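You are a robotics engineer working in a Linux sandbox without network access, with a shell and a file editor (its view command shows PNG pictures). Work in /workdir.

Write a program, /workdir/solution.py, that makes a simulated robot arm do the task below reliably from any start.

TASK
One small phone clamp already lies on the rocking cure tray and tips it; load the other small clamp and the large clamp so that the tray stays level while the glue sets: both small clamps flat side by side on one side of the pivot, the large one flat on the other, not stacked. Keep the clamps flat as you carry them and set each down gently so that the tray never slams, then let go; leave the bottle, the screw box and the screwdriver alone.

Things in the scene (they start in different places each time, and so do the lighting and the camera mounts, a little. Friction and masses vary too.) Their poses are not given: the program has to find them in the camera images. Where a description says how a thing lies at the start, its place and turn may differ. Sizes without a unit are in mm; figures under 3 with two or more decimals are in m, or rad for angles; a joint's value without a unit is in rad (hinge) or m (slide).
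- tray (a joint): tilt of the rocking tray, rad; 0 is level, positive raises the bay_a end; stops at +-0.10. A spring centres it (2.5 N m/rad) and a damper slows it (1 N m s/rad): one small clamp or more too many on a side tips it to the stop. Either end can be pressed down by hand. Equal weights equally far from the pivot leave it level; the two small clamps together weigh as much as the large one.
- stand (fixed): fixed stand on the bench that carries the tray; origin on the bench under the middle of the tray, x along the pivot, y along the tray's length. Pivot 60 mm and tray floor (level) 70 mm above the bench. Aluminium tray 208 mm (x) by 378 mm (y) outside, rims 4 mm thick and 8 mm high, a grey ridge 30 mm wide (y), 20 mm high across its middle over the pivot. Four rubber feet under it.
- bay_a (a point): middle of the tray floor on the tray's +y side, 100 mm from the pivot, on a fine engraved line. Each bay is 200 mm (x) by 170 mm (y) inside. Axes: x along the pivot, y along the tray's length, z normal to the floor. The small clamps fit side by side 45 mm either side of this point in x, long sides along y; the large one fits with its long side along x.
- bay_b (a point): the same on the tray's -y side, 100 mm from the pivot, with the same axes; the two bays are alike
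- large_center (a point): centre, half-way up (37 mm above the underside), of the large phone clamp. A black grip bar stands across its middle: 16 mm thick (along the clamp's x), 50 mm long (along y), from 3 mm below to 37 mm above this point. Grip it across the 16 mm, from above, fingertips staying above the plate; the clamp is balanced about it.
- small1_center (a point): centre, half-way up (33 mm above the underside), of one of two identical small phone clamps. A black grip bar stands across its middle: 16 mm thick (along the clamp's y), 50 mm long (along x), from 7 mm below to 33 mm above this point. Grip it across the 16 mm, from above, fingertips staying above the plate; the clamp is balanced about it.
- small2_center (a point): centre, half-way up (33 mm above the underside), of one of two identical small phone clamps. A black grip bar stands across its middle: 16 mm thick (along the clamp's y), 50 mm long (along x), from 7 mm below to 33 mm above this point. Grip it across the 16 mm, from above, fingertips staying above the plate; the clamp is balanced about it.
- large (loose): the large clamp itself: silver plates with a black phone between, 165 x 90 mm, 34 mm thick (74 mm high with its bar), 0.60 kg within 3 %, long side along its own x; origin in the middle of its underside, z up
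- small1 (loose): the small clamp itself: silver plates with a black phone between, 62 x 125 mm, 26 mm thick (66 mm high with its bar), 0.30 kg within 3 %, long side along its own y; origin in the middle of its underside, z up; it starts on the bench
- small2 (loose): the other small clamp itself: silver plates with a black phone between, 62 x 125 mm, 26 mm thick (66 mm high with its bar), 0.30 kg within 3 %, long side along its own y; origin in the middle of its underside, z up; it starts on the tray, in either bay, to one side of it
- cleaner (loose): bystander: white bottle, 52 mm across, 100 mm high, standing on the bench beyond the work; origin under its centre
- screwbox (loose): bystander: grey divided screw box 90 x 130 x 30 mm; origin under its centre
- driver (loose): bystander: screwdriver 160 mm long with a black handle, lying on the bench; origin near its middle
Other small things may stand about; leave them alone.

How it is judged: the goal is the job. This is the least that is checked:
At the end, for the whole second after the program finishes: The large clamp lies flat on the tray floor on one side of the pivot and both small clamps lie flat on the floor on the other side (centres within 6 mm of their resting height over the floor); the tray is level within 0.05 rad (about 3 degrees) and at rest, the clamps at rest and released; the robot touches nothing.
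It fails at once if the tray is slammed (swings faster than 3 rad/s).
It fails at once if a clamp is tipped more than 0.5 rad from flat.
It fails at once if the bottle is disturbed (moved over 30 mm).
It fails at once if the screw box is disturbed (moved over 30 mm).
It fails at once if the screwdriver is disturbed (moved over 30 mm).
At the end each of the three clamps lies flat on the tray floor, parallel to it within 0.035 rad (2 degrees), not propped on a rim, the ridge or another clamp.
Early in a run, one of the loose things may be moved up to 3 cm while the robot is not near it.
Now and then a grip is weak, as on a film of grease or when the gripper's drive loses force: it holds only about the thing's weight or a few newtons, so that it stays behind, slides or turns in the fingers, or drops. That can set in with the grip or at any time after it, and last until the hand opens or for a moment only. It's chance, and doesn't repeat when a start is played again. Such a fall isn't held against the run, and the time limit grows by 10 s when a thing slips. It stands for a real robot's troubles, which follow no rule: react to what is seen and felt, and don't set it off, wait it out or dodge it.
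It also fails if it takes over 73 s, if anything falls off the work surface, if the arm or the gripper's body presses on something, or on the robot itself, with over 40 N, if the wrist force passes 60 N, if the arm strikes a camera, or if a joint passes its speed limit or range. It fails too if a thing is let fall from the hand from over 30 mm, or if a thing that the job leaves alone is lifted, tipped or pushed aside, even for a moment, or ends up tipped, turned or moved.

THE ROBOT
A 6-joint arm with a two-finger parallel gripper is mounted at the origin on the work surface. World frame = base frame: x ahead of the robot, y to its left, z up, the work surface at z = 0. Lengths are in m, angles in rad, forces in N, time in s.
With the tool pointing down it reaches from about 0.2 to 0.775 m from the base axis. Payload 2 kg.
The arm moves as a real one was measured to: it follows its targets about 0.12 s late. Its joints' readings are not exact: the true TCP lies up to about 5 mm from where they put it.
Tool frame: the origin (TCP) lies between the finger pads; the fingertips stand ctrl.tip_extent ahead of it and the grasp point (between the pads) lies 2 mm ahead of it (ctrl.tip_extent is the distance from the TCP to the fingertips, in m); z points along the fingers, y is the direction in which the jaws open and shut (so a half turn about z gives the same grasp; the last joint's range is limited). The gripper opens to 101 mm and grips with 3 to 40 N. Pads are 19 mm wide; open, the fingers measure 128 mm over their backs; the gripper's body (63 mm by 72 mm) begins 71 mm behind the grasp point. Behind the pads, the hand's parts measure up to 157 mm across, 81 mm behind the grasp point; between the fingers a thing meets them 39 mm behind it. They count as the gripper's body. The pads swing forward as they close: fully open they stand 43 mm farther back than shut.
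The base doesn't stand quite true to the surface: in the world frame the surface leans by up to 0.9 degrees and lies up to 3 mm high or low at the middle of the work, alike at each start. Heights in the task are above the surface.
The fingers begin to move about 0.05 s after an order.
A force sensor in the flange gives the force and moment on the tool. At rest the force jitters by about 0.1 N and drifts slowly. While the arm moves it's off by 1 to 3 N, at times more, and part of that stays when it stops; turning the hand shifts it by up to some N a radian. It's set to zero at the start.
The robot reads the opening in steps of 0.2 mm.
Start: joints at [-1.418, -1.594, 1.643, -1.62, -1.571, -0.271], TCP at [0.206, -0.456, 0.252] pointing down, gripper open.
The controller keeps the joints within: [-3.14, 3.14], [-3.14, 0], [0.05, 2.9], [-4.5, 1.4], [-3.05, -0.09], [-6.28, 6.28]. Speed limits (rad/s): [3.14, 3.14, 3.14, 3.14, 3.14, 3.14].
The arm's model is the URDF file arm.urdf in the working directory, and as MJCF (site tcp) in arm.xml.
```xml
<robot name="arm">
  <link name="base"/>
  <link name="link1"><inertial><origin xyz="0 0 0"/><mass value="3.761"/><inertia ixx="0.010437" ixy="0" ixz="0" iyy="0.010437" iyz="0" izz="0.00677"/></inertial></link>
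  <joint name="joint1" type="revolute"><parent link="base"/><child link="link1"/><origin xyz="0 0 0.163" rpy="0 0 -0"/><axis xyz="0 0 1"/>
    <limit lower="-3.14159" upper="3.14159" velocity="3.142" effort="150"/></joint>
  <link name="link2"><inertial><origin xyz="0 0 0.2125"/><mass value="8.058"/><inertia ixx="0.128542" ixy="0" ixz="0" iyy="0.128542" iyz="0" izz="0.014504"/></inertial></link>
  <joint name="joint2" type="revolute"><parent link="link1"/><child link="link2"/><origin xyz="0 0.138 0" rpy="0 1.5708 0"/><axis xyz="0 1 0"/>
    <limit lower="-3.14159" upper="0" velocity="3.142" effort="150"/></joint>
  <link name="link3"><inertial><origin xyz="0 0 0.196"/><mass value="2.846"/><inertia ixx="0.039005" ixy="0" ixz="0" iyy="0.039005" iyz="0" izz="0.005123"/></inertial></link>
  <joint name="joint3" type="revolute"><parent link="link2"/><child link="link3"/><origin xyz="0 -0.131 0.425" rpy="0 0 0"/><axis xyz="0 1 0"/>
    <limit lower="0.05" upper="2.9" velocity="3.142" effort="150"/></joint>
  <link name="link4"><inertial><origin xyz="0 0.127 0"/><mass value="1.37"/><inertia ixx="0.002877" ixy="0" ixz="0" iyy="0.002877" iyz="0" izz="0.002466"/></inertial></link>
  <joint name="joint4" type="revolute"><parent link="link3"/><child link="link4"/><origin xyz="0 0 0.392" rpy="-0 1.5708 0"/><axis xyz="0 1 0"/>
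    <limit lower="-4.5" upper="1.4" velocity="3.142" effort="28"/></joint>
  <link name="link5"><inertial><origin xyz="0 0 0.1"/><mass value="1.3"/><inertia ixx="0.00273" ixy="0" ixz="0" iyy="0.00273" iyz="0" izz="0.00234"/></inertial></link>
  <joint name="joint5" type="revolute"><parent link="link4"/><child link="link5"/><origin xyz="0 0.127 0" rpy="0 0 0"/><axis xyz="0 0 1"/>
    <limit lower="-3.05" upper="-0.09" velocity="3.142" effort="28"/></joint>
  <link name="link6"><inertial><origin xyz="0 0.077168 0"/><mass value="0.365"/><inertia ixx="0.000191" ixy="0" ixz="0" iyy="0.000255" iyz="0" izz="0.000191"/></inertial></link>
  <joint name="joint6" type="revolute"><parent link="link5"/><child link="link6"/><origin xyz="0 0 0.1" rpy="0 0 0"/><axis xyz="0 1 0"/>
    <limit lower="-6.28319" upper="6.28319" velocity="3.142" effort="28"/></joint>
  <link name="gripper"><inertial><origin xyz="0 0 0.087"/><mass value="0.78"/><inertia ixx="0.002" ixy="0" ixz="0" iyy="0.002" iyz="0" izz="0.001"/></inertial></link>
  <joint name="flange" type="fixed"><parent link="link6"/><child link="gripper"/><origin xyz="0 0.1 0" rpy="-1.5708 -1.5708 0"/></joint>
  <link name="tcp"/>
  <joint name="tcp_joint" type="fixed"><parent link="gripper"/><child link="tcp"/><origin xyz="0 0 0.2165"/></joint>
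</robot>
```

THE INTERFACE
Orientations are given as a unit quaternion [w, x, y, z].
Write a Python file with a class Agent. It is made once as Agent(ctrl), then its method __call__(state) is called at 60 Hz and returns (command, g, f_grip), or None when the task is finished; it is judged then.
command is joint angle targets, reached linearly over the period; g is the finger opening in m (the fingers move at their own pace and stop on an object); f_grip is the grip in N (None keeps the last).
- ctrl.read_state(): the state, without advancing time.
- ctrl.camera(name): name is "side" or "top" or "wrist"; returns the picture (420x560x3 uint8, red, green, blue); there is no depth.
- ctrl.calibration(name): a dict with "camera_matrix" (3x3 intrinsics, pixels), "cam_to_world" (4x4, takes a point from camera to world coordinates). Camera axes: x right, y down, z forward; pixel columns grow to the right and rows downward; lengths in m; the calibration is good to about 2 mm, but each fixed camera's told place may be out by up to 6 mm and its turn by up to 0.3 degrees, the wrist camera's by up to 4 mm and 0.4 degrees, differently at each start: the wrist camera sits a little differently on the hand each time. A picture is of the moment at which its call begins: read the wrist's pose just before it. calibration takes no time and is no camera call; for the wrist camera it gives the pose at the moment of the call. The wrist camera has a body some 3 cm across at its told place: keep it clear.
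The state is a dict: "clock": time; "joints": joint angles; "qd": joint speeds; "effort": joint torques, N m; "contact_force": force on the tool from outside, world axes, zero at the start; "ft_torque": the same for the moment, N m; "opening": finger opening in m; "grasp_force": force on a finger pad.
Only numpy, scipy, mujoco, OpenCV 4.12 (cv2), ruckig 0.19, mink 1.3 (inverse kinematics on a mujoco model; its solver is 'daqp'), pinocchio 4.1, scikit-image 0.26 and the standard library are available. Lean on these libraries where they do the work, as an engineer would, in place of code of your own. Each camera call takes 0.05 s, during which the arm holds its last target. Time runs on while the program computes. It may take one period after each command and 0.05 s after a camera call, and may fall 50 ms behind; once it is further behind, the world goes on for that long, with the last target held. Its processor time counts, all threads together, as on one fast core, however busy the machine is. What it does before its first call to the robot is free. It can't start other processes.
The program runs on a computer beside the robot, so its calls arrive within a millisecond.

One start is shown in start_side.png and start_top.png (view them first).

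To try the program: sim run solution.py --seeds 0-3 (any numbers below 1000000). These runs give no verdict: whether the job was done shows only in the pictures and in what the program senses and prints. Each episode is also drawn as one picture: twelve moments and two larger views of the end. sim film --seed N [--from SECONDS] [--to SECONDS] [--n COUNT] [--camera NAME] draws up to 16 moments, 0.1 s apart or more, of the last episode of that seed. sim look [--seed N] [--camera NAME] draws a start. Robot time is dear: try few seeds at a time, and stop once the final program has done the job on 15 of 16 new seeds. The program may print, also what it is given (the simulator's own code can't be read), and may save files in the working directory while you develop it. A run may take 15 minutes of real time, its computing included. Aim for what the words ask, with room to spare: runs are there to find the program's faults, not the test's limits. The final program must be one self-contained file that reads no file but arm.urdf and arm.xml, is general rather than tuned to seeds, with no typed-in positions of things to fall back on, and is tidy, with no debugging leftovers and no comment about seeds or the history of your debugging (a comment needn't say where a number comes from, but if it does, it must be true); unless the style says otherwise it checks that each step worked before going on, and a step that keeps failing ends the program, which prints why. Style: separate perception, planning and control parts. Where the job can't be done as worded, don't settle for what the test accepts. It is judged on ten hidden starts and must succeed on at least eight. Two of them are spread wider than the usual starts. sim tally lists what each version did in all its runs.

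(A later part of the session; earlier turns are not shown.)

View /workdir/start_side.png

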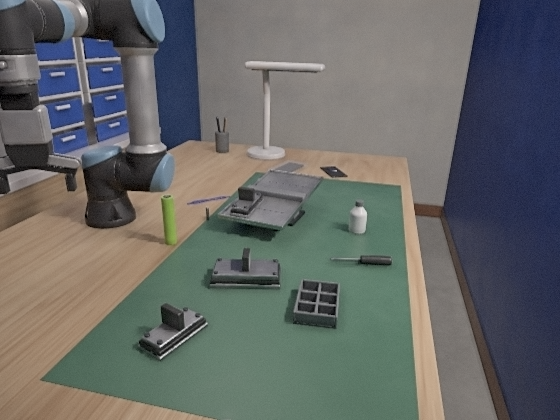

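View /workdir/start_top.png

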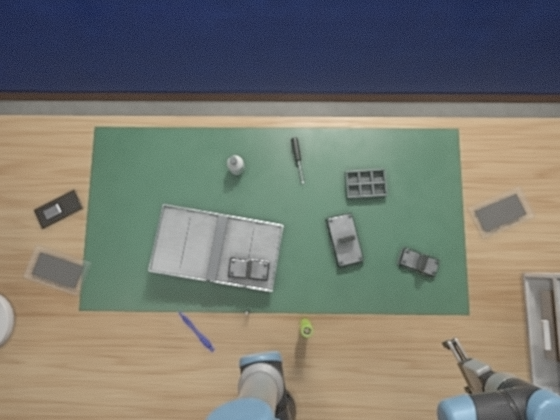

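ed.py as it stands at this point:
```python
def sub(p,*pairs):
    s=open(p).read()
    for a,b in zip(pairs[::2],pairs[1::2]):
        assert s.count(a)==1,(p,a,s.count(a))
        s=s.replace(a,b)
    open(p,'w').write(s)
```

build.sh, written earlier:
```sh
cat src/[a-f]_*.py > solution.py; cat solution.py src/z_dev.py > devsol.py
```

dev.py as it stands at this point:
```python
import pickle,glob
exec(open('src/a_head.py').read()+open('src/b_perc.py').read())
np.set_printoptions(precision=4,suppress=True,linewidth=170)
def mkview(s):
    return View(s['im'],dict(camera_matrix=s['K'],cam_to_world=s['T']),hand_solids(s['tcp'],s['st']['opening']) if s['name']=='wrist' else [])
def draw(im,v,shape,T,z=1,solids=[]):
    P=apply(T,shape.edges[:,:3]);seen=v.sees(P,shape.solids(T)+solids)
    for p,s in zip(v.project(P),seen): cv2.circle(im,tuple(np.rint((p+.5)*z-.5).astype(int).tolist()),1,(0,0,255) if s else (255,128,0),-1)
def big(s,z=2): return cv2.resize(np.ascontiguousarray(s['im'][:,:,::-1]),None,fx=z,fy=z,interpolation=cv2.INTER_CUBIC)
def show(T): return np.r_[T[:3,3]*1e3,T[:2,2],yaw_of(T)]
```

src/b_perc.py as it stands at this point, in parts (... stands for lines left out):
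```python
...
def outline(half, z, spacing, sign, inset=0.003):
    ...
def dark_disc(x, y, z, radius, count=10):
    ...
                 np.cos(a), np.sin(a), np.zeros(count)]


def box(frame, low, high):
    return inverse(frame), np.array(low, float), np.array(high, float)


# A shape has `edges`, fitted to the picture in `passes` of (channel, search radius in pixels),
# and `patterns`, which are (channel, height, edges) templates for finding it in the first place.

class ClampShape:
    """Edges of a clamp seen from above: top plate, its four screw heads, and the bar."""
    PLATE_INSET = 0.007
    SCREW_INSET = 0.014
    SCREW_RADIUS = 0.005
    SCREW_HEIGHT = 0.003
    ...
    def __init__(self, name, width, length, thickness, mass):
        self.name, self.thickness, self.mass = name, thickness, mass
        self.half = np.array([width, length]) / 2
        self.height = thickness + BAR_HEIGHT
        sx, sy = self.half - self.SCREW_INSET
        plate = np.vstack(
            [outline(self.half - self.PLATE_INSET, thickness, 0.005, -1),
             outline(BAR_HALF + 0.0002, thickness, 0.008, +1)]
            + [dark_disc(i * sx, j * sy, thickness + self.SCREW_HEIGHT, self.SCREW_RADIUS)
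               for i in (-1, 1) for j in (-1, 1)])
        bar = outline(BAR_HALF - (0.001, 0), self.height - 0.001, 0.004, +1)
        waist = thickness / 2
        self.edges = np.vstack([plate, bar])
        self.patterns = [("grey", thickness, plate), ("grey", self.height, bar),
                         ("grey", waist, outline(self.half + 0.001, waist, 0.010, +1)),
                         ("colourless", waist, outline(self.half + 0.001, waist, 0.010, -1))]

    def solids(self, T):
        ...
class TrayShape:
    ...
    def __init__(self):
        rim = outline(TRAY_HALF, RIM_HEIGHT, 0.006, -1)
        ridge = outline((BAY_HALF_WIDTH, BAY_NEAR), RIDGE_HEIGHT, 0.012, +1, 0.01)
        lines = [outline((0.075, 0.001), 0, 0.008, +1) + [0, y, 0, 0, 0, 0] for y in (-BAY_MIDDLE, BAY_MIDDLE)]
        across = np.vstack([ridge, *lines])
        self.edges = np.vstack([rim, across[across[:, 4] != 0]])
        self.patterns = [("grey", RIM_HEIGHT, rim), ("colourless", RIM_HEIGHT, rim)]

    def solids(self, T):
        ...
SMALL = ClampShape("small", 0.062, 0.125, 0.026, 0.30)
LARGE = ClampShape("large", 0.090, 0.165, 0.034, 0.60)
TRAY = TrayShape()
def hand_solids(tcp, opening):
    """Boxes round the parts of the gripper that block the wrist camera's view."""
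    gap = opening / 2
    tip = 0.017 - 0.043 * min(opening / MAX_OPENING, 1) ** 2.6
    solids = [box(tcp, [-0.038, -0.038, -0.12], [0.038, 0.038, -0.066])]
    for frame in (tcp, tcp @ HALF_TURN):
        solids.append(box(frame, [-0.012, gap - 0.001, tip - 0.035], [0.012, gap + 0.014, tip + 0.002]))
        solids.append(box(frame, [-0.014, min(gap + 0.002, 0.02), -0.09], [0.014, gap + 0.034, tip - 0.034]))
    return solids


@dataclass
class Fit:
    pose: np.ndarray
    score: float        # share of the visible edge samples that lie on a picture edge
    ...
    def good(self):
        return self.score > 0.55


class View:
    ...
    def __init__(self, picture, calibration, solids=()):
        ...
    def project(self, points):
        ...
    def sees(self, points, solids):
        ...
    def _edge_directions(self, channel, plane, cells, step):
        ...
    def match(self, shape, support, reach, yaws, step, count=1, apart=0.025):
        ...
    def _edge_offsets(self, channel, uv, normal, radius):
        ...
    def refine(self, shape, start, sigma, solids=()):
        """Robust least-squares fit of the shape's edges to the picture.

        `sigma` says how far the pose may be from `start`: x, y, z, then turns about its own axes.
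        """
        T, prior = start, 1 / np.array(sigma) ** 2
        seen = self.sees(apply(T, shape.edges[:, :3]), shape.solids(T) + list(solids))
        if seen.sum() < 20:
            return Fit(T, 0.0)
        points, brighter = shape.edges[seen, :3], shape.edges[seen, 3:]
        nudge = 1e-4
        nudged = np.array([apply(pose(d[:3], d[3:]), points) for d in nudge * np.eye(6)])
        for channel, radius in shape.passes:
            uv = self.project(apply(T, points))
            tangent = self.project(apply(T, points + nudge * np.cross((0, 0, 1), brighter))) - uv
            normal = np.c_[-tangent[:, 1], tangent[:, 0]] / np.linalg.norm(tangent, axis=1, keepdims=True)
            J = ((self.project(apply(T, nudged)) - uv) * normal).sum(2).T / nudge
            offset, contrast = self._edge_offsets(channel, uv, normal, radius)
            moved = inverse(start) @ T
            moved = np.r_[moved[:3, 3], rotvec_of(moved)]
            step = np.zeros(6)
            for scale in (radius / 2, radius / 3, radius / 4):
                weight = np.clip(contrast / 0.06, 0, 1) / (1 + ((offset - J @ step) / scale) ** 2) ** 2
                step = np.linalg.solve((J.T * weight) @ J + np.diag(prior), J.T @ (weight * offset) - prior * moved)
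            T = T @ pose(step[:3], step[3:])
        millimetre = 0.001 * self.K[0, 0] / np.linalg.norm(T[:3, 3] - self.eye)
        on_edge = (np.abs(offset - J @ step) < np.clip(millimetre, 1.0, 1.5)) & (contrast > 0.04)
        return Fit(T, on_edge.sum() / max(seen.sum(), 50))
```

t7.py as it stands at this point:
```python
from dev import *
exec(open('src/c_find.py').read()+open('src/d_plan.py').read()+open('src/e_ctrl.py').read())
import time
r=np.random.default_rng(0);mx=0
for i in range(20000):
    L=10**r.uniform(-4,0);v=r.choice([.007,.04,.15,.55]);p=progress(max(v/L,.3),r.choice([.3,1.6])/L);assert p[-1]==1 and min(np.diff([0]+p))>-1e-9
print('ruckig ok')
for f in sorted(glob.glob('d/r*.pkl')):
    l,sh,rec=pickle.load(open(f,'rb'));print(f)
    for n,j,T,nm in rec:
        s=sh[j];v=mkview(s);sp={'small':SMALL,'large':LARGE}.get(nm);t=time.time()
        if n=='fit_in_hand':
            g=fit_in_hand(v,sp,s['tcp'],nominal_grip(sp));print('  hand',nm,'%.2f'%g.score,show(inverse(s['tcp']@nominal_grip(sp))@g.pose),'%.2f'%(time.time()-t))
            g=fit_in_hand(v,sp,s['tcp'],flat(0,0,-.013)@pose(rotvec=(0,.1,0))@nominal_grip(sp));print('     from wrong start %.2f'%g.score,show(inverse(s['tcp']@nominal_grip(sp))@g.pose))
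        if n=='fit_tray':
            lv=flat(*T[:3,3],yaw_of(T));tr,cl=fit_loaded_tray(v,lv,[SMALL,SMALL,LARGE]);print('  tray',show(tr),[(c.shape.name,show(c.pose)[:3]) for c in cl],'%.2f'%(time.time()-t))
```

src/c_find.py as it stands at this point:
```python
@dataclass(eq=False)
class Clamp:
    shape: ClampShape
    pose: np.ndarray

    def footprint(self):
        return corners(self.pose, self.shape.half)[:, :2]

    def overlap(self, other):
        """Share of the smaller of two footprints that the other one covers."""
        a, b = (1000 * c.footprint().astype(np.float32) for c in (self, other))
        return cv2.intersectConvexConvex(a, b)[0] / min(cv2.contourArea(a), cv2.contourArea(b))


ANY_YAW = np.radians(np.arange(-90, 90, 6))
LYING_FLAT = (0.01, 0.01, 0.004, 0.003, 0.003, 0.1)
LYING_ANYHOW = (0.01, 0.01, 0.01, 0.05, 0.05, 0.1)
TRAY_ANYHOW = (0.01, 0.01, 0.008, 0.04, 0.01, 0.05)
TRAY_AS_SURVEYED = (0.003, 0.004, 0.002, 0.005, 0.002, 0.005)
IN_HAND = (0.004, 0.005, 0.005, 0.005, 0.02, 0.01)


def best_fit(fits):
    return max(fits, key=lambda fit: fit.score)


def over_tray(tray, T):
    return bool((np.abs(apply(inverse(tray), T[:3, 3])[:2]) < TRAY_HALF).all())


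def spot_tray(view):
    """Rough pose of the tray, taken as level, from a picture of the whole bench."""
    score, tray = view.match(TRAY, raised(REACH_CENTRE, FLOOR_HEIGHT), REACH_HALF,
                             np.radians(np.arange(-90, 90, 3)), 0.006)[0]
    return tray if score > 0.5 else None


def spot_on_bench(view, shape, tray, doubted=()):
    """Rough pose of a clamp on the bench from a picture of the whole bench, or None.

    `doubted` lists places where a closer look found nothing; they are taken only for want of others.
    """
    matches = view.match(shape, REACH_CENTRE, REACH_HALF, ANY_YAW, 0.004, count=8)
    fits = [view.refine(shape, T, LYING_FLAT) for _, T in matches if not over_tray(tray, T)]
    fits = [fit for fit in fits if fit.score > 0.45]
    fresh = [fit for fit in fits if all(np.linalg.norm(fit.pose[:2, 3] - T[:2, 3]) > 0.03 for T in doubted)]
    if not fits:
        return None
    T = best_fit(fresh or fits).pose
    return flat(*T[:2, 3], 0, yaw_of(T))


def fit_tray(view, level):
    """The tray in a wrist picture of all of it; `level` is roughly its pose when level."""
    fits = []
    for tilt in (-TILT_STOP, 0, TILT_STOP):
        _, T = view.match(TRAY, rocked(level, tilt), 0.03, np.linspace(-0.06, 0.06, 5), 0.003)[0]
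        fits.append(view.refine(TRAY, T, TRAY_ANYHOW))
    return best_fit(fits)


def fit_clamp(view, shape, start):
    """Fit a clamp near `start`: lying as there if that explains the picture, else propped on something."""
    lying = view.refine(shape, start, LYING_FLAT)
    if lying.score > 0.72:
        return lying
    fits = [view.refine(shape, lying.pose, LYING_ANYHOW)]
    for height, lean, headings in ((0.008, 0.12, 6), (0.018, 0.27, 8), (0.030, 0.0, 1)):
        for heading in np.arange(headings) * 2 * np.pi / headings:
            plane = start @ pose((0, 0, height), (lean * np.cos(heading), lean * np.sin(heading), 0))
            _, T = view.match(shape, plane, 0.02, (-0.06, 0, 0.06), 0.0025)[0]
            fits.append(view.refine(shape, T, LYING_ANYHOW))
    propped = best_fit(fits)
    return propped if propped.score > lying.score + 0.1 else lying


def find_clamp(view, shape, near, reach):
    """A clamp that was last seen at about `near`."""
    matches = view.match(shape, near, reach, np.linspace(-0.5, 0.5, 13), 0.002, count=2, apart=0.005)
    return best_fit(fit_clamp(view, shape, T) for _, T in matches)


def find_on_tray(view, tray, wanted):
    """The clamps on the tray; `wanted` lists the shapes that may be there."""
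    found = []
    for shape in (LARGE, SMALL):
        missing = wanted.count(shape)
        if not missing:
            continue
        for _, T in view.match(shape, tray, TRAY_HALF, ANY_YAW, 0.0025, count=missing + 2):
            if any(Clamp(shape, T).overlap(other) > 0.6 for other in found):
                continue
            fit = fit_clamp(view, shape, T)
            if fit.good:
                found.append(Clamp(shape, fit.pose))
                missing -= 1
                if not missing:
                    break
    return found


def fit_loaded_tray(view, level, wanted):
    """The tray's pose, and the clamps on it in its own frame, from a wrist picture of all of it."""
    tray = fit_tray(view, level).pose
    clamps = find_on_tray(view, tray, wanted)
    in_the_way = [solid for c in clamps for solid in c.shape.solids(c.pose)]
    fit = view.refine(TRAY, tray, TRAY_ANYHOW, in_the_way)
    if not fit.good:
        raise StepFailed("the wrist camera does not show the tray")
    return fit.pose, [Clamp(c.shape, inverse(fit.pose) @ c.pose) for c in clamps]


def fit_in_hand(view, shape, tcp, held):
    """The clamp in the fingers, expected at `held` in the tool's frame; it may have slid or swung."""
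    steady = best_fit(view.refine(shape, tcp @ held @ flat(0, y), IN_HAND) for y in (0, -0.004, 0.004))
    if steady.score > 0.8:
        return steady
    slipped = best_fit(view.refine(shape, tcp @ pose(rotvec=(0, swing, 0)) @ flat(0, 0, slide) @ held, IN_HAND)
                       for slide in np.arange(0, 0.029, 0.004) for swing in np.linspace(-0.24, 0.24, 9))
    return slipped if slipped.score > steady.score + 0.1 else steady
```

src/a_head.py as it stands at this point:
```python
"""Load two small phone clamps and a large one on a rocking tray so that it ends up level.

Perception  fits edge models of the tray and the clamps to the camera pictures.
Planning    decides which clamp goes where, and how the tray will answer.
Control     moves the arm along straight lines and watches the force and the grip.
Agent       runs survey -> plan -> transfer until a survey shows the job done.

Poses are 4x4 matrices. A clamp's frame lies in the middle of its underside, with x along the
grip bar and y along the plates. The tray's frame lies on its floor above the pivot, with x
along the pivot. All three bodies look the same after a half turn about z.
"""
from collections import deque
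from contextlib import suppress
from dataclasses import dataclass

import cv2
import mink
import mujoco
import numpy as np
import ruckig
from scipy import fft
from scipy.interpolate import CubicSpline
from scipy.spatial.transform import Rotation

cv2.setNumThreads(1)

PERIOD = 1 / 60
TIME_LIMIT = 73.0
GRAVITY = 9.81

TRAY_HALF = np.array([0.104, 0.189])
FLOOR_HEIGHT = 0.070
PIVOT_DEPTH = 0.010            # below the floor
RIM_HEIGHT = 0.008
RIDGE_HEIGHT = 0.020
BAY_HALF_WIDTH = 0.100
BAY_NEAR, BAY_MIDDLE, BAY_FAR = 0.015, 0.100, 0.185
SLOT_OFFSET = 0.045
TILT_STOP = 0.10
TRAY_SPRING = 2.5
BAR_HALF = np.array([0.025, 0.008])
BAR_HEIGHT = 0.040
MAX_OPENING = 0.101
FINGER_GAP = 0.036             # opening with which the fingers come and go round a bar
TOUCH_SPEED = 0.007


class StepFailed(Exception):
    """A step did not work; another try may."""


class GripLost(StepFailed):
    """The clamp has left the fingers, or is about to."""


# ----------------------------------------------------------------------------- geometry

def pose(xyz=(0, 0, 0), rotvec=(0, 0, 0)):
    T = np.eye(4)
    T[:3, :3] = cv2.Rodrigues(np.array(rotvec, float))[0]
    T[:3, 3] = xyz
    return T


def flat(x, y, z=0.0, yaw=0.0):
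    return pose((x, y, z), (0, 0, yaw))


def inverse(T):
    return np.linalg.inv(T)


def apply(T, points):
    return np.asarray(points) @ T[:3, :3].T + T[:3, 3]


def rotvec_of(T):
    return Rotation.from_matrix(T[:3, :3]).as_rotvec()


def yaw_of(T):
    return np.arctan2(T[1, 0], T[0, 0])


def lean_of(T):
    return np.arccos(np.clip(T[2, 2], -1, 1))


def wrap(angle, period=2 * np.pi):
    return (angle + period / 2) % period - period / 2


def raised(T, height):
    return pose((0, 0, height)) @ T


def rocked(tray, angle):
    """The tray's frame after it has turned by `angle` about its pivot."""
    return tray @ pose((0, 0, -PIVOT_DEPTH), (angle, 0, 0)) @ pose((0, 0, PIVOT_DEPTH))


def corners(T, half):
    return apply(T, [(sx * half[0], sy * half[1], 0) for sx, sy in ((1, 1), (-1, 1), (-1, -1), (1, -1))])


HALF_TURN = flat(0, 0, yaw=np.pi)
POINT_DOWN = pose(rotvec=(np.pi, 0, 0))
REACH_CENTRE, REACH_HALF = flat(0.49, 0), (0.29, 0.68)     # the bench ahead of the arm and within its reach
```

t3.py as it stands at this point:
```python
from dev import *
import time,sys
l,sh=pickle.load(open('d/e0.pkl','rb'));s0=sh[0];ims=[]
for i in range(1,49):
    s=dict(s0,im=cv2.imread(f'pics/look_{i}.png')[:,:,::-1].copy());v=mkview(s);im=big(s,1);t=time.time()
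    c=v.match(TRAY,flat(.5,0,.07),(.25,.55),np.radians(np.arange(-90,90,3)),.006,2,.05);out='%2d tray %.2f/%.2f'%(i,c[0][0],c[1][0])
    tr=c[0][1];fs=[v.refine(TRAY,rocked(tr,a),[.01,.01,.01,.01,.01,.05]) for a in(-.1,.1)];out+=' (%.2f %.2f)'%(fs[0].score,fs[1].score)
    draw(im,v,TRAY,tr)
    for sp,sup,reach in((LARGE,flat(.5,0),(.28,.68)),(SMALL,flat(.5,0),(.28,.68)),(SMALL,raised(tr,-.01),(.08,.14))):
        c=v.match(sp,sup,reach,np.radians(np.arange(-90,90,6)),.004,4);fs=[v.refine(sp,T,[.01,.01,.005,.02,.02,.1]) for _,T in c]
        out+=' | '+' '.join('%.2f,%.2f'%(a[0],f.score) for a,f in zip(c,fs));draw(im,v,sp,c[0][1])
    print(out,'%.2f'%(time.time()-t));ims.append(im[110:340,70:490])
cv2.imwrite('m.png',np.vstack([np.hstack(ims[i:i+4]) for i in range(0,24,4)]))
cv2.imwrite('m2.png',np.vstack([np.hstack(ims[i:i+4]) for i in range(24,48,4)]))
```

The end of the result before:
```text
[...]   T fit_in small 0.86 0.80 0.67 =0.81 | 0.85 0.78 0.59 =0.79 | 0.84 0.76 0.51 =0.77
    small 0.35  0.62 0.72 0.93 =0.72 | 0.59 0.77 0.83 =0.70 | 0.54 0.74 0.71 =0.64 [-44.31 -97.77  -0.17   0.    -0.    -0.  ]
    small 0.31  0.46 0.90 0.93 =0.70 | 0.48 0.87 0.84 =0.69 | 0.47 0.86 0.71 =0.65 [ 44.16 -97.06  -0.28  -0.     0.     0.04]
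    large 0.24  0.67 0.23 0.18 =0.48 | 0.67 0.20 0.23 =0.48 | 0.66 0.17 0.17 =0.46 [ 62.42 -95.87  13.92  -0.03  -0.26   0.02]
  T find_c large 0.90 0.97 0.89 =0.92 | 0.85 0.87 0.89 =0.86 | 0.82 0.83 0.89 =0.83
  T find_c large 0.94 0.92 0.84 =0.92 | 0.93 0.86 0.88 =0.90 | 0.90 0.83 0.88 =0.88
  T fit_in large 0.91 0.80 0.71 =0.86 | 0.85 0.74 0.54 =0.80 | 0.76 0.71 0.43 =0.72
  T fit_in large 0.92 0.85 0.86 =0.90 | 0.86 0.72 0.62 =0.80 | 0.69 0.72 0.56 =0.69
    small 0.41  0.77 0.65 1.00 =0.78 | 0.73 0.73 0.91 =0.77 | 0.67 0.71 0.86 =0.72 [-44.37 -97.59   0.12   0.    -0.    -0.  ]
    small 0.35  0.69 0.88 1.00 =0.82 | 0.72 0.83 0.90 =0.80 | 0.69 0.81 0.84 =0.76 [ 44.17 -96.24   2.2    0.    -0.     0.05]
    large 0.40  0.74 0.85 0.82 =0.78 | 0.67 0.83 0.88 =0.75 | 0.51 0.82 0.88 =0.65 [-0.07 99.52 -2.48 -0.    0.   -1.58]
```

```bash
cd /workdir; python3 - <<'E'
from ed import sub
sub('src/b_perc.py',
'''# A shape has `edges`, fitted to the picture in `passes` of (channel, search radius in pixels),
# and `patterns`, which are (channel, height, edges) templates for finding it in the first place.
''','''# A shape has `edges`, fitted to the picture in `passes` of (channel, search radius in pixels);
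# `parts`, masks over those edges that must each agree with the picture; and `patterns`, which
# are (channel, height, edges) templates for finding it in the first place.
''',
'''        plate = np.vstack(
            [outline(self.half - self.PLATE_INSET, thickness, 0.005, -1),
             outline(BAR_HALF + 0.0002, thickness, 0.008, +1)]
            + [dark_disc(i * sx, j * sy, thickness + self.SCREW_HEIGHT, self.SCREW_RADIUS)
               for i in (-1, 1) for j in (-1, 1)])
''','''        screws = np.vstack([dark_disc(i * sx, j * sy, thickness + self.SCREW_HEIGHT, self.SCREW_RADIUS)
                            for i in (-1, 1) for j in (-1, 1)])
        plate = np.vstack([screws, outline(self.half - self.PLATE_INSET, thickness, 0.005, -1),
                           outline(BAR_HALF + 0.0002, thickness, 0.008, +1)])
''',
'''        self.edges = np.vstack([plate, bar])
''','''        self.edges = np.vstack([plate, bar])
        on_screw = np.arange(len(self.edges)) < len(screws)
        self.parts = [on_screw, ~on_screw]
''',
'''        self.patterns = [("grey", RIM_HEIGHT''','''        self.parts = [np.full(len(self.edges), True)]
        self.patterns = [("grey", RIM_HEIGHT''',
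'''        on_edge = (np.abs(offset - J @ step) < np.clip(millimetre, 1.0, 1.5)) & (contrast > 0.04)
        return Fit(T, on_edge.sum() / max(seen.sum(), 50))''','''        miss = (offset - J @ step) / np.clip(millimetre, 1.0, 1.5)
        agreement = np.exp(-miss ** 2 / 2) * np.clip(contrast / 0.12, 0, 1)
        shares = [agreement[part[seen]].sum() / max(part[seen].sum(), 16) for part in shape.parts]
        return Fit(T, np.prod(shares) ** (1 / len(shares)))''',
'''    score: float        # share of the visible edge samples that lie on a picture edge''','''    score: float        # 0..1: how well the shape's visible edges lie on the picture's''',
'self.score > 0.55','self.score > 0.57')
s=open('src/c_find.py').read()
a=s.index('def find_on_tray');b=s.index('def fit_loaded_tray')
s=s[:a]+'''def find_on_tray(view, tray, wanted):
    """The clamps on the tray; `wanted` lists the shapes that may be there."""
    starts = [(score, shape, T) for shape in (SMALL, LARGE) if shape in wanted
              for score, T in view.match(shape, tray, TRAY_HALF, ANY_YAW, 0.0025, count=wanted.count(shape) + 2)]
    starts = [(shape, T) for _, shape, T in sorted(starts, key=lambda start: -start[0])]
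    found, wanted = [], list(wanted)

    def taken(shape, T):
        return shape not in wanted or any(Clamp(shape, T).overlap(other) > 0.5 for other in found)

    # Clamps that lie flat are told most surely, so they claim their places first.
    for fit_from in (lambda shape, T: view.refine(shape, T, LYING_FLAT), partial(fit_clamp, view)):
        fits = [(shape, fit_from(shape, T)) for shape, T in starts if not taken(shape, T)]
        for shape, fit in sorted(fits, key=lambda pair: -pair[1].score):
            if fit.good and not taken(shape, fit.pose):
                found.append(Clamp(shape, fit.pose))
                wanted.remove(shape)
    return found


'''+s[b:]
s=s.replace('lying.score > 0.72','lying.score > 0.66').replace('steady.score > 0.8','steady.score > 0.66').replace('fit.score > 0.45','fit.score > 0.4')
open('src/c_find.py','w').write(s)
sub('src/a_head.py','from dataclasses import dataclass\n','from dataclasses import dataclass\nfrom functools import partial\n')
E
sed -i 's/range(20000)/range(20)/' t7.py; python3 t7.py
cat > t3.py <<'E'
from dev import *
exec(open('src/c_find.py').read())
l,sh=pickle.load(open('d/e0.pkl','rb'));s0=sh[0];R={SMALL:[],LARGE:[]}
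for i in range(1,49):
    s=dict(s0,im=cv2.imread(f'pics/look_{i}.png')[:,:,::-1].copy());v=mkview(s);tr=spot_tray(v)
    for sp in R:
        m=[(v.refine(sp,T,LYING_FLAT).score,sc) for sc,T in v.match(sp,REACH_CENTRE,REACH_HALF,ANY_YAW,.004,count=8) if not over_tray(tr,T)];R[sp].append([m[0][0],max(x[0] for x in m[1:])])
for sp in R: a=np.array(R[sp]);print(sp.name,np.sort(a[:,0])[:8],np.sort(a[:,1])[-8:],np.sort(a[:,0]-a[:,1])[:5])
E
python3 t3.py
```

```text
ruckig ok
d/r0.4342.pkl
  tray [630.467  113.8372  71.4488  -0.0137  -0.0959  -0.0939] [('small', array([ -43.2637, -110.2968,   -0.9132]))] 0.96
  hand small 0.76 [ 0.6363 -1.4931 -0.2723 -0.0132 -0.0001  0.0079] 0.01
     from wrong start 0.77 [-2.3765 -1.7817  1.5888  0.0814  0.0008 -0.008 ]
  tray [630.418  113.8708  71.4184  -0.0133  -0.0967  -0.0939] [('small', array([ -43.3531, -110.1198,   -0.8357]))] 0.73
  hand small 0.83 [ 0.0424 -1.6602  0.836  -0.0033 -0.0002 -0.0001] 0.02
     from wrong start 0.82 [-2.2197 -1.5496  2.5564  0.0808 -0.0003 -0.0002]
  hand small 0.82 [-0.8468 -1.4122 -0.1887  0.0152  0.0006 -0.0002] 0.02
     from wrong start 0.82 [-1.086  -1.4072 -0.2287  0.0206  0.0001 -0.0002]
  tray [630.3802 113.886   71.3351  -0.0131  -0.0965  -0.0939] [('small', array([  46.4466, -105.6213,   -0.5034])), ('small', array([ -43.2935, -110.2668,   -0.8181]))] 0.27
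  hand large 0.80 [-0.1223 -1.6833 -0.383  -0.0051 -0.0001  0.0007] 0.02
     from wrong start 0.78 [ 0.7157 -1.7133 -0.5474 -0.0244  0.0001  0.0015]
  hand large 0.68 [ 0.0713 -0.9398  1.4325 -0.0006 -0.0007  0.    ] 0.02
     from wrong start 0.71 [ 2.0686 -0.2178  3.1438 -0.0371  0.0001  0.0003]
  tray [630.5426 114.6274  71.4816  -0.0012  -0.0013  -0.0933] [('small', array([ -43.3359, -110.007 ,   -0.7542])), ('small', array([  46.341 , -105.5384,   -0.15  ])), ('large', array([ -0.8625, 110.1719,  -3.5886]))] 0.24
d/r0.4357.pkl
  tray [511.8623 180.8926  72.4856  -0.0202  -0.0926  -0.1699] [('small', array([ 52.8667, -91.911 ,   2.3762]))] 0.92
  hand small 0.70 [-0.5421 -0.9561 -0.4587 -0.0011  0.0001 -0.0058] 0.02
     from wrong start 0.70 [ 1.1253 -1.4244  0.5928 -0.0449 -0.0003 -0.0037]
  hand small 0.74 [-0.6414 -1.0526 -0.2206  0.0003  0.0003 -0.0053] 0.02
     from wrong start 0.79 [-1.7084 -1.0377 -0.1427  0.0347  0.0003 -0.0056]
  tray [511.7185 180.9181  72.316   -0.0215  -0.0917  -0.1707] [('small', array([-40.9216, -93.5551,  -0.9999])), ('small', array([ 52.8606, -92.0604,   1.7137]))] 0.28
  hand large 0.73 [-1.0685 -1.5356 -0.6516  0.0064  0.0001  0.0028] 0.02
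     from wrong start 0.75 [-2.0667 -1.4928 -0.3417  0.0318  0.0002  0.0019]
  hand large 0.73 [-1.3103 -1.5849 -0.7198  0.0164 -0.0001  0.0029] 0.02
     from wrong start 0.73 [-1.9406 -1.5614 -0.4864  0.0274  0.0001  0.001 ]
  tray [512.0754 182.0003  72.3761  -0.0036   0.0112  -0.1701] [('small', array([ 52.6497, -92.7212,   1.5682])), ('large', array([-0.1472, 93.2777, -2.6218])), ('small', array([-40.301 , -93.3576,   0.3487]))] 0.39
d/r0.4417.pkl
  tray [443.9054 172.3827  73.6554   0.0146   0.0914  -0.1959] [('small', array([-47.5624, 105.832 ,  -5.1896]))] 1.11
  hand small 0.74 [ 0.4751 -1.5138  0.4176  0.0141 -0.0004  0.0041] 0.02
     from wrong start 0.78 [-2.804  -1.4943  1.0264  0.0771  0.0004  0.0065]
  hand small 0.72 [-1.2459 -1.8221 -0.8974  0.0067 -0.001   0.0053] 0.01
     from wrong start 0.75 [-2.1567 -1.8283 -0.8078  0.037  -0.0014  0.0059]
  tray [443.736  172.2787  73.6199   0.0186   0.0898  -0.196 ] [('small', array([-47.312 , 105.7337,  -5.3793])), ('small', array([ 42.1401, 107.3572,  -3.8335]))] 0.44
  hand large 0.84 [ 0.4815 -1.4593 -0.8474 -0.0077  0.001  -0.0006] 0.01
     from wrong start 0.83 [-0.6675 -1.1931 -0.1206  0.0238  0.0008 -0.0009]
  hand large 0.67 [ 0.6008 -0.1681  1.6763 -0.0004 -0.0007 -0.0029] 0.01
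     from wrong start 0.71 [-2.5142 -0.3631  2.8442  0.0804 -0.0003 -0.0025]
  tray [443.5335 171.1297  73.8731  -0.0012  -0.0141  -0.1956] [('small', array([-47.0321, 105.2546,  -5.0892])), ('small', array([ 42.2423, 106.6285,  -2.7753])), ('large', array([   0.915 , -106.2269,   -1.1406]))] 0.24
d/r0.4559.pkl
  tray [568.2068 306.4839  70.988   -0.0236  -0.0941  -0.1913] [('small', array([ 44.3257, -97.4503,  -1.2614]))] 0.82
  hand small 0.75 [ 0.5121  0.7912 -4.1469 -0.0023 -0.0008  0.0054] 0.02
     from wrong start 0.75 [-0.2694  1.084  -4.4008  0.0197 -0.0001  0.0063]
  hand small 0.77 [ 0.245   0.9107 -4.1273 -0.0005 -0.0002  0.002 ] 0.02
     from wrong start 0.78 [-0.3535  1.0138 -4.8721  0.0099 -0.0001  0.0019]
  tray [568.1656 306.5405  70.9732  -0.0243  -0.0942  -0.1912] [('small', array([ 44.123 , -97.0205,  -0.1456])), ('small', array([-44.3125, -97.789 ,  -0.2122]))] 0.28
  hand large 0.78 [-0.4344  1.3607 -0.364   0.0021 -0.0002 -0.0047] 0.02
     from wrong start 0.79 [-1.4656  1.4043 -0.0278  0.0286 -0.0004 -0.0049]
  hand large 0.78 [-0.8606  1.0689  0.0124  0.0035 -0.0017  0.0037] 0.02
     from wrong start 0.78 [-3.0517  1.1285  1.031   0.0607 -0.0007  0.0042]
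  tray [568.4294 307.529   71.0604  -0.0034   0.0117  -0.1913] [('small', array([ 44.1296, -96.326 ,   2.02  ])), ('large', array([-0.1074, 99.4307, -2.3917])), ('small', array([-44.4055, -97.659 ,   0.0295]))] 0.22
small [0.5357 0.5889 0.5892 0.5904 0.5924 0.5928 0.5947 0.6053] [0.3338 0.3449 0.3515 0.3613 0.3628 0.3784 0.3932 0.4508] [0.224  0.2246 0.2475 0.2505 0.2686]
large [0.5802 0.5978 0.6234 0.6275 0.638  0.6448 0.6504 0.6516] [0.3216 0.3353 0.3455 0.3485 0.3495 0.3632 0.3686 0.3691] [0.2632 0.2813 0.2963 0.3244 0.3291]
```

```bash
cd /workdir; sh build.sh; (cat devsol.py; cat <<'E'
_B=Agent
class Agent(_B):
    n=0
    def set_down(s,job):
        s.n+=1
        if s.n==1:
            T=flat(0,-s.side*.04)@job.target@flat(0,0,0,.15)
            yield from s.carry(job.shape,s.tray@T@flat(0,0,.04));yield from s.arm.settle()
            yield from s.arm.touch(s.tray@T@inverse(s.held),s.arm.lift_force()+2);return
        if s.n==3: job.target=flat(0,-s.side*.022)@job.target
        yield from super().set_down(job)
E
) > inj1.py; (cat devsol.py; cat <<'E'
_B=Agent
class Agent(_B):
    done=[]
    def __call__(s,st):
        r=super().__call__(st)
        if r is None: return r
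        if s.arm.holding and s.held is not None:
            big=s.held[2,3]>.056;y=(inverse(s.level)@s.arm.tcp())[1,3]
            if big not in s.done and s.arm.tcp()[2,3]>.2 and y>(-.34 if big else -.14): s.done.append(big);s.until=st['clock']+.15
        if st['clock']<getattr(s,'until',0): return r[0],.022,r[2]
        return r
E
) > inj2.py; sim run inj1.py --seeds 3; sim run inj2.py --seeds 10
```

```text
seed 3: ran (30.69 s, 0.46 s of it while the program computed)
  peaks (forces smoothed over 0.04 s; joint_speed as a share of its limit): {'wrist_N': 7.86, 'joint_speed': 0.63}
  printed:
    id 0.4487
           spot_on_bench [ 377.8   -269.6      0.       0.       0.      -0.097]
           spot_on_bench [ 557.3   -369.9      0.       0.       0.      -1.252]
           fit_tray 0.85 [607.3    80.6    75.3    -0.003   0.099   0.027]
           fit_loaded_tray [607.3    80.6    75.3    -0.003   0.1     0.027]small[-50.     94.8    -0.5     0.      0.      0.015]
      2.2 s  tilt -0.100 predicted -0.100
      2.2 s  moving a small clamp from the bench
           find_clamp 0.82 [ 379.4   -264.1      7.9      0.017    0.013   -0.106]
           find_clamp 0.78 [ 379.6   -263.9      8.1      0.017    0.013   -0.11 ]
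           fit_in_hand 0.77 [ 0.1   -0.1   -0.4    0.     0.001  0.   ]
           fit_in_hand 0.75 [-0.3   -0.1   -0.4    0.013  0.001 -0.002]
           fit_tray 0.82 [607.1    80.6    75.2    -0.003   0.099   0.027]
           fit_loaded_tray [607.2    80.6    75.1    -0.002   0.099   0.027]small[40.6   87.4   -0.6   -0.001  0.     0.064] small[-50.2    95.1    -0.8    -0.      0.      0.015]
     15.0 s  tilt -0.100 predicted -0.100
     15.0 s  moving a large clamp from the bench
           find_clamp 0.85 [ 538.9   -362.2      7.4     -0.001   -0.      -1.262]
           find_clamp 0.88 [ 538.8   -362.5      7.4     -0.002   -0.001   -1.267]
           fit_in_hand 0.79 [ 0.5   -0.1   -0.5   -0.007 -0.002  0.008]
           fit_in_hand 0.71 [ 0.5   -0.1   -0.7   -0.004 -0.002  0.014]
           fit_in_hand 0.71 [-0.1   -0.1   -1.    -0.003 -0.002  0.009]
           hover tray 0.99 [ 1.1   -0.8    0.9   -0.     0.001  0.   ]
           land True target [  0.    -91.3     0.      0.      0.     -1.571] z -11.0 dF 6.0
           fit_tray 0.71 [607.2    79.9    75.2    -0.001   0.009   0.027]
           fit_loaded_tray [607.2    79.8    75.2    -0.      0.008   0.027]small[40.5   87.2   -0.    -0.     0.001  0.065] large[  0.6   -91.7    -1.7    -0.001   0.001  -1.577] small[-50.     94.8    -0.2    -0.      0.001   0.019]
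     29.2 s  tilt -0.008 predicted 0.002
     29.2 s  done: all three clamps lie in their places, tilt -0.008 rad
seed 3 drawn, picture: /workdir/pics/film_9_3.png
1 run
seed 10: ran (46.07 s, 1.63 s of it while the program computed)
  peaks (forces smoothed over 0.04 s; joint_speed as a share of its limit): {'wrist_N': 9.82, 'joint_speed': 0.63}
  printed:
    id 0.4610
           spot_on_bench [ 464.5   -360.6      0.       0.       0.       0.172]
           spot_on_bench [ 532.7   -117.9      0.       0.       0.      -1.076]
           fit_tray 0.86 [460.9   227.9    70.4     0.012   0.093  -0.144]
           fit_loaded_tray [460.9   227.9    70.3     0.01    0.093  -0.144]small[-51.5   112.6    -3.1     0.002   0.     -0.036]
      2.6 s  tilt -0.100 predicted -0.100
      2.6 s  moving a small clamp from the bench
           find_clamp 0.86 [ 450.6   -346.5      4.9      0.      -0.       0.171]
           find_clamp 0.84 [ 450.8   -346.8      5.5      0.      -0.       0.172]
           fit_in_hand 0.67 [ 1.9    2.9    3.8    0.004 -0.     0.002]
     10.1 s  step failed: the clamp slipped out of the fingers
           fit_tray 0.86 [460.7   227.9    70.3     0.011   0.094  -0.144]
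           fit_loaded_tray [460.8   228.     70.3     0.01    0.094  -0.144]small[-51.5   112.7    -3.7     0.     -0.001  -0.036] small[ 44.5   -30.9    14.9     0.078  -0.241   0.091]
     11.7 s  tilt -0.101 predicted -0.100
     11.7 s  moving a small clamp from the tray
           find_clamp 0.81 [502.    192.     88.2     0.004  -0.147  -0.064]
           find_clamp 0.76 [502.3   191.4    90.6     0.004  -0.148  -0.057]
           fit_in_hand 0.76 [-0.3    2.    -0.3    0.009 -0.     0.003]
           fit_in_hand 0.67 [-1.3    1.9   -0.5    0.023 -0.002  0.008]
           fit_in_hand 0.71 [-1.7    2.    -0.8    0.029 -0.002  0.009]
           hover tray 0.77 [-0.4   -1.2   -0.3    0.001  0.    -0.   ]
           land True target [ 40.8 106.    0.    0.    0.    0. ] z 0.7 dF 6.6
           fit_tray 0.83 [460.8   227.8    70.2     0.012   0.093  -0.144]
           fit_loaded_tray [460.8   227.8    70.3     0.012   0.094  -0.144]small[-51.6   112.8    -3.9    -0.     -0.     -0.035] small[ 42.5   106.4    -1.1     0.     -0.      0.001]
     22.8 s  tilt -0.101 predicted -0.100
     22.8 s  moving a large clamp from the bench
           find_clamp 0.85 [ 534.5   -111.3      3.      -0.001   -0.001   -1.079]
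           find_clamp 0.88 [ 535.1   -112.2      1.3     -0.018    0.016   -1.079]
           fit_in_hand 0.78 [-0.1    2.2   -0.2    0.008 -0.    -0.005]
     28.5 s  step failed: the clamp slipped out of the fingers
           fit_tray 0.83 [460.8   227.9    70.2     0.011   0.093  -0.144]
           fit_loaded_tray [460.8   227.9    70.2     0.011   0.093  -0.144]small[-51.4   112.6    -3.2    -0.     -0.     -0.036] small[ 42.6   106.4    -0.8     0.     -0.     -0.002]
     30.4 s  tilt -0.100 predicted -0.100
           spot_on_bench [ 534.6   -104.       0.       0.       0.      -1.213]
     30.4 s  moving a large clamp from the bench
           find_clamp 0.88 [537.2   -98.1     2.9    -0.001  -0.001  -1.212]
           find_clamp 0.85 [537.6   -98.9     1.5    -0.016   0.019  -1.217]
           fit_in_hand 0.79 [-0.1    2.3   -0.3    0.009  0.001 -0.003]
           fit_in_hand 0.82 [-0.4    2.3   -0.1    0.016  0.002 -0.003]
           fit_in_hand 0.77 [-0.8    2.2   -0.5    0.019  0.004 -0.002]
           hover tray 0.89 [ 5.    -1.    -1.6   -0.    -0.002 -0.   ]
           land True target [   0.    -109.5      0.       0.       0.      -1.571] z -9.8 dF 4.8
           fit_tray 0.72 [460.6   227.     70.4    -0.004  -0.01   -0.144]
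           fit_loaded_tray [460.6   226.9    70.4    -0.003  -0.011  -0.144]small[-51.4   112.6    -4.4    -0.001   0.001  -0.042] large[  -1.3   -110.5     -2.1     -0.001    0.      -1.568] small[ 42.9   106.5    -1.4    -0.001   0.001  -0.008]
     44.5 s  tilt 0.005 predicted 0.003
     44.5 s  done: all three clamps lie in their places, tilt +0.005 rad
seed 10 drawn, picture: /workdir/pics/film_10_10.png
1 run
```

View /workdir/pics/film_10_10.png

```bash
cd /workdir; cat > t9.py <<'E'
from dev import *
exec(open('src/c_find.py').read()+open('src/d_plan.py').read())
l,sh,rec=pickle.load(open('d/r0.4610.pkl','rb'));n,j,T,nm=[r for r in rec if r[0]=='fit_in_hand'][0];s=sh[j];v=mkview(s);N=s['tcp']@nominal_grip(SMALL)
for y in(-.004,-.002,0,.002,.004):
  for x in (-.002,0,.002):
    g=v.refine(SMALL,N@flat(x,y),IN_HAND);print(x,y,'%.2f'%g.score,show(inverse(N)@g.pose))
im=big(s,4);draw(im,v,SMALL,T,4);cv2.imwrite('m.png',im[560:1300,600:1600])
E
python3 t9.py; (cat devsol.py; cat <<'E'
_B=Agent
class Agent(_B):
    n=0
    def set_down(s,job):
        s.n+=1
        if s.n==2: job.target=flat(0,-s.side*.022)@job.target
        yield from super().set_down(job)
E
) > inj1.py; sim run inj1.py --seeds 12
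```

View /workdir/m.png

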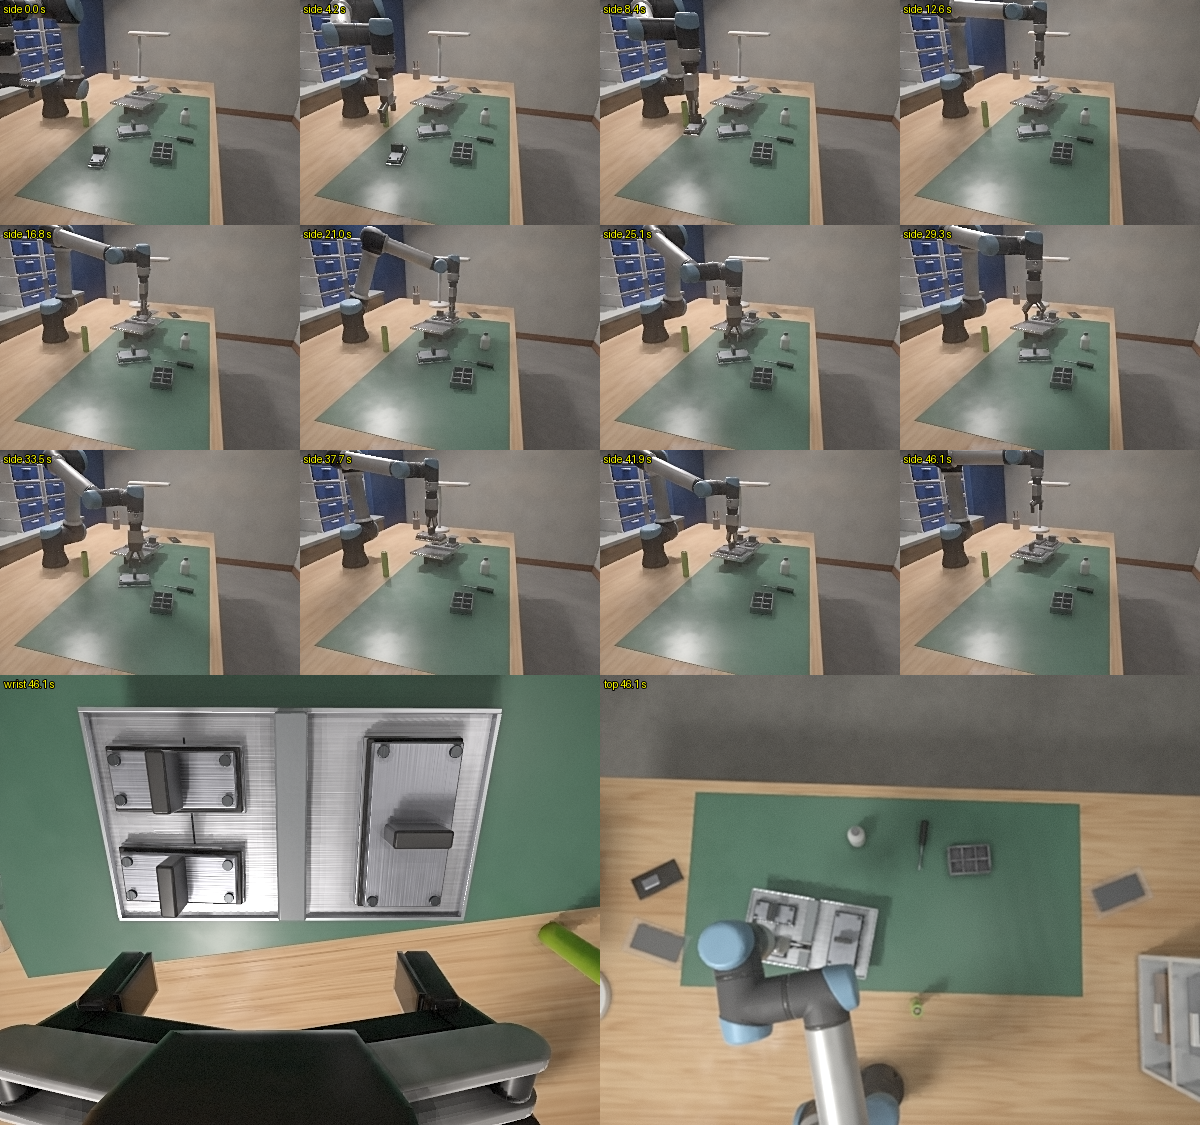

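```text
-0.002 -0.004 0.39 [-0.4715 -3.3356 -1.5195 -0.006  -0.0004 -0.0008]
0 -0.004 0.40 [ 0.2984 -3.0973 -1.4312  0.0034  0.0002  0.0028]
0.002 -0.004 0.39 [ 0.3855 -3.188  -1.1742  0.0037  0.0001  0.0031]
-0.002 -0.002 0.46 [-0.3887 -1.1485 -0.6823 -0.0013  0.0004 -0.0007]
0 -0.002 0.50 [ 0.4039 -1.3026 -0.514   0.009   0.0003  0.0028]
0.002 -0.002 0.44 [-0.1877 -2.0892 -3.4642 -0.0006 -0.0003  0.0024]
-0.002 0 0.77 [-0.3618  1.8581 -1.1382  0.0005  0.     -0.0062]
0 0 0.63 [ 2.1389 -0.0441  4.0014 -0.0035 -0.0006  0.0039]
0.002 0 0.74 [ 0.4555  1.6842 -0.9001  0.0029 -0.0016  0.0032]
-0.002 0.002 0.74 [-0.2734  2.0232 -0.3067 -0.0012  0.0002 -0.0014]
0 0.002 0.74 [ 0.4184  1.6882 -0.8913  0.004  -0.0012  0.0032]
0.002 0.002 0.73 [ 0.4532  1.6722 -0.9152  0.0029 -0.0016  0.0031]
-0.002 0.004 0.74 [-0.2536  2.0352 -0.347  -0.0013  0.0002 -0.002 ]
0 0.004 0.67 [ 1.8514  2.9423  3.7684  0.0038 -0.0002  0.0023]
0.002 0.004 0.66 [1.9715 3.055  4.1769 0.0037 0.0002 0.0031]
seed 12: ran (45.26 s, 1.06 s of it while the program computed)
  peaks (forces smoothed over 0.04 s; joint_speed as a share of its limit): {'wrist_N': 8.06, 'joint_speed': 0.63}
  printed:
    id 0.4438
           spot_on_bench [ 596.5   -105.1      0.       0.       0.      -0.275]
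           spot_on_bench [ 533.2   -319.8      0.       0.       0.      -1.535]
           fit_tray 0.84 [495.1   262.2    74.6    -0.016  -0.1    -0.135]
           fit_loaded_tray [495.1   262.2    74.6    -0.017  -0.101  -0.135]small[-42.6   -90.4    -0.6     0.001   0.      0.089]
      2.7 s  tilt 0.100 predicted 0.100
      2.7 s  moving a small clamp from the bench
           find_clamp 0.89 [ 597.9   -107.3      7.3      0.       0.      -0.277]
           find_clamp 0.83 [ 598.6   -107.7      7.8      0.       0.001   -0.27 ]
           fit_in_hand 0.82 [-0.2    0.     0.1   -0.002  0.002  0.001]
           fit_in_hand 0.81 [-0.1    0.     0.2   -0.003  0.003 -0.   ]
           fit_in_hand 0.79 [-0.2   -0.     0.    -0.002  0.004 -0.   ]
           hover tray 0.90 [ 1.9   -0.4    1.4    0.    -0.    -0.001]
           land True target [ 46.9 -94.    0.    0.    0.    0. ] z 0.4 dF 7.4
           fit_tray 0.79 [495.    262.3    74.6    -0.017  -0.1    -0.135]
           fit_loaded_tray [494.9   262.2    74.6    -0.017  -0.1    -0.135]small[ 46.6   -93.5     0.1     0.001   0.001   0.   ] small[-42.4   -90.3    -0.2     0.      0.      0.087]
     14.3 s  tilt 0.099 predicted 0.100
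     14.3 s  moving a large clamp from the bench
           find_clamp 0.86 [ 555.5   -314.1      8.2     -0.004    0.041    1.602]
           find_clamp 0.80 [ 555.4   -314.3      7.2     -0.004    0.041    1.609]
           fit_in_hand 0.78 [-0.2    0.1    0.1   -0.     0.     0.002]
           fit_in_hand 0.81 [-0.2    0.1    0.6    0.002  0.001  0.003]
           fit_in_hand 0.76 [-0.3   -0.     0.    -0.     0.001  0.002]
           hover tray 0.99 [-2.3  0.5 -0.2  0.   0.  -0. ]
           land True target [  0.    113.9     0.      0.      0.      1.571] z -11.6 dF 8.6
           fit_tray 0.74 [495.2   263.6    74.7     0.004   0.057  -0.135]
           fit_loaded_tray [495.2   263.6    74.7     0.004   0.057  -0.135]small[ 46.8 -93.3   1.8   0.   -0.    0. ] small[-42.1   -90.4     0.9     0.      0.      0.087] large[  0.    114.2    -0.4    -0.     -0.     -1.578]
     30.1 s  tilt -0.059 predicted -0.060
     30.1 s  moving a large clamp from the tray
           find_clamp 0.88 [507.8   378.4    67.5     0.005   0.057   1.43 ]
           find_clamp 0.83 [507.7   378.     65.8     0.006   0.056   1.436]
           fit_in_hand 0.75 [-0.3    0.3   -0.4    0.001 -0.     0.001]
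           fit_in_hand 0.80 [-0.1    0.2    0.4    0.002  0.     0.001]
           fit_in_hand 0.72 [-0.3    0.    -0.3    0.003  0.001  0.002]
           hover tray 0.99 [-2.2  0.5 -0.4  0.   0.   0. ]
           land True target [ 0.    91.9    0.     0.     0.     1.571] z -10.7 dF 5.5
           fit_tray 0.70 [495.2   263.1    74.8    -0.003  -0.003  -0.136]
           fit_loaded_tray [495.2   263.1    74.7    -0.003  -0.004  -0.136]small[ 46.7   -93.      1.9     0.      0.001   0.001] small[-42.1   -90.2     0.7    -0.      0.001   0.088] large[-0.1   92.1   -1.1   -0.001  0.    -1.577]
     43.8 s  tilt 0.001 predicted -0.001
     43.8 s  done: all three clamps lie in their places, tilt +0.001 rad
seed 12 drawn, picture: /workdir/pics/film_11_12.png
1 run
```

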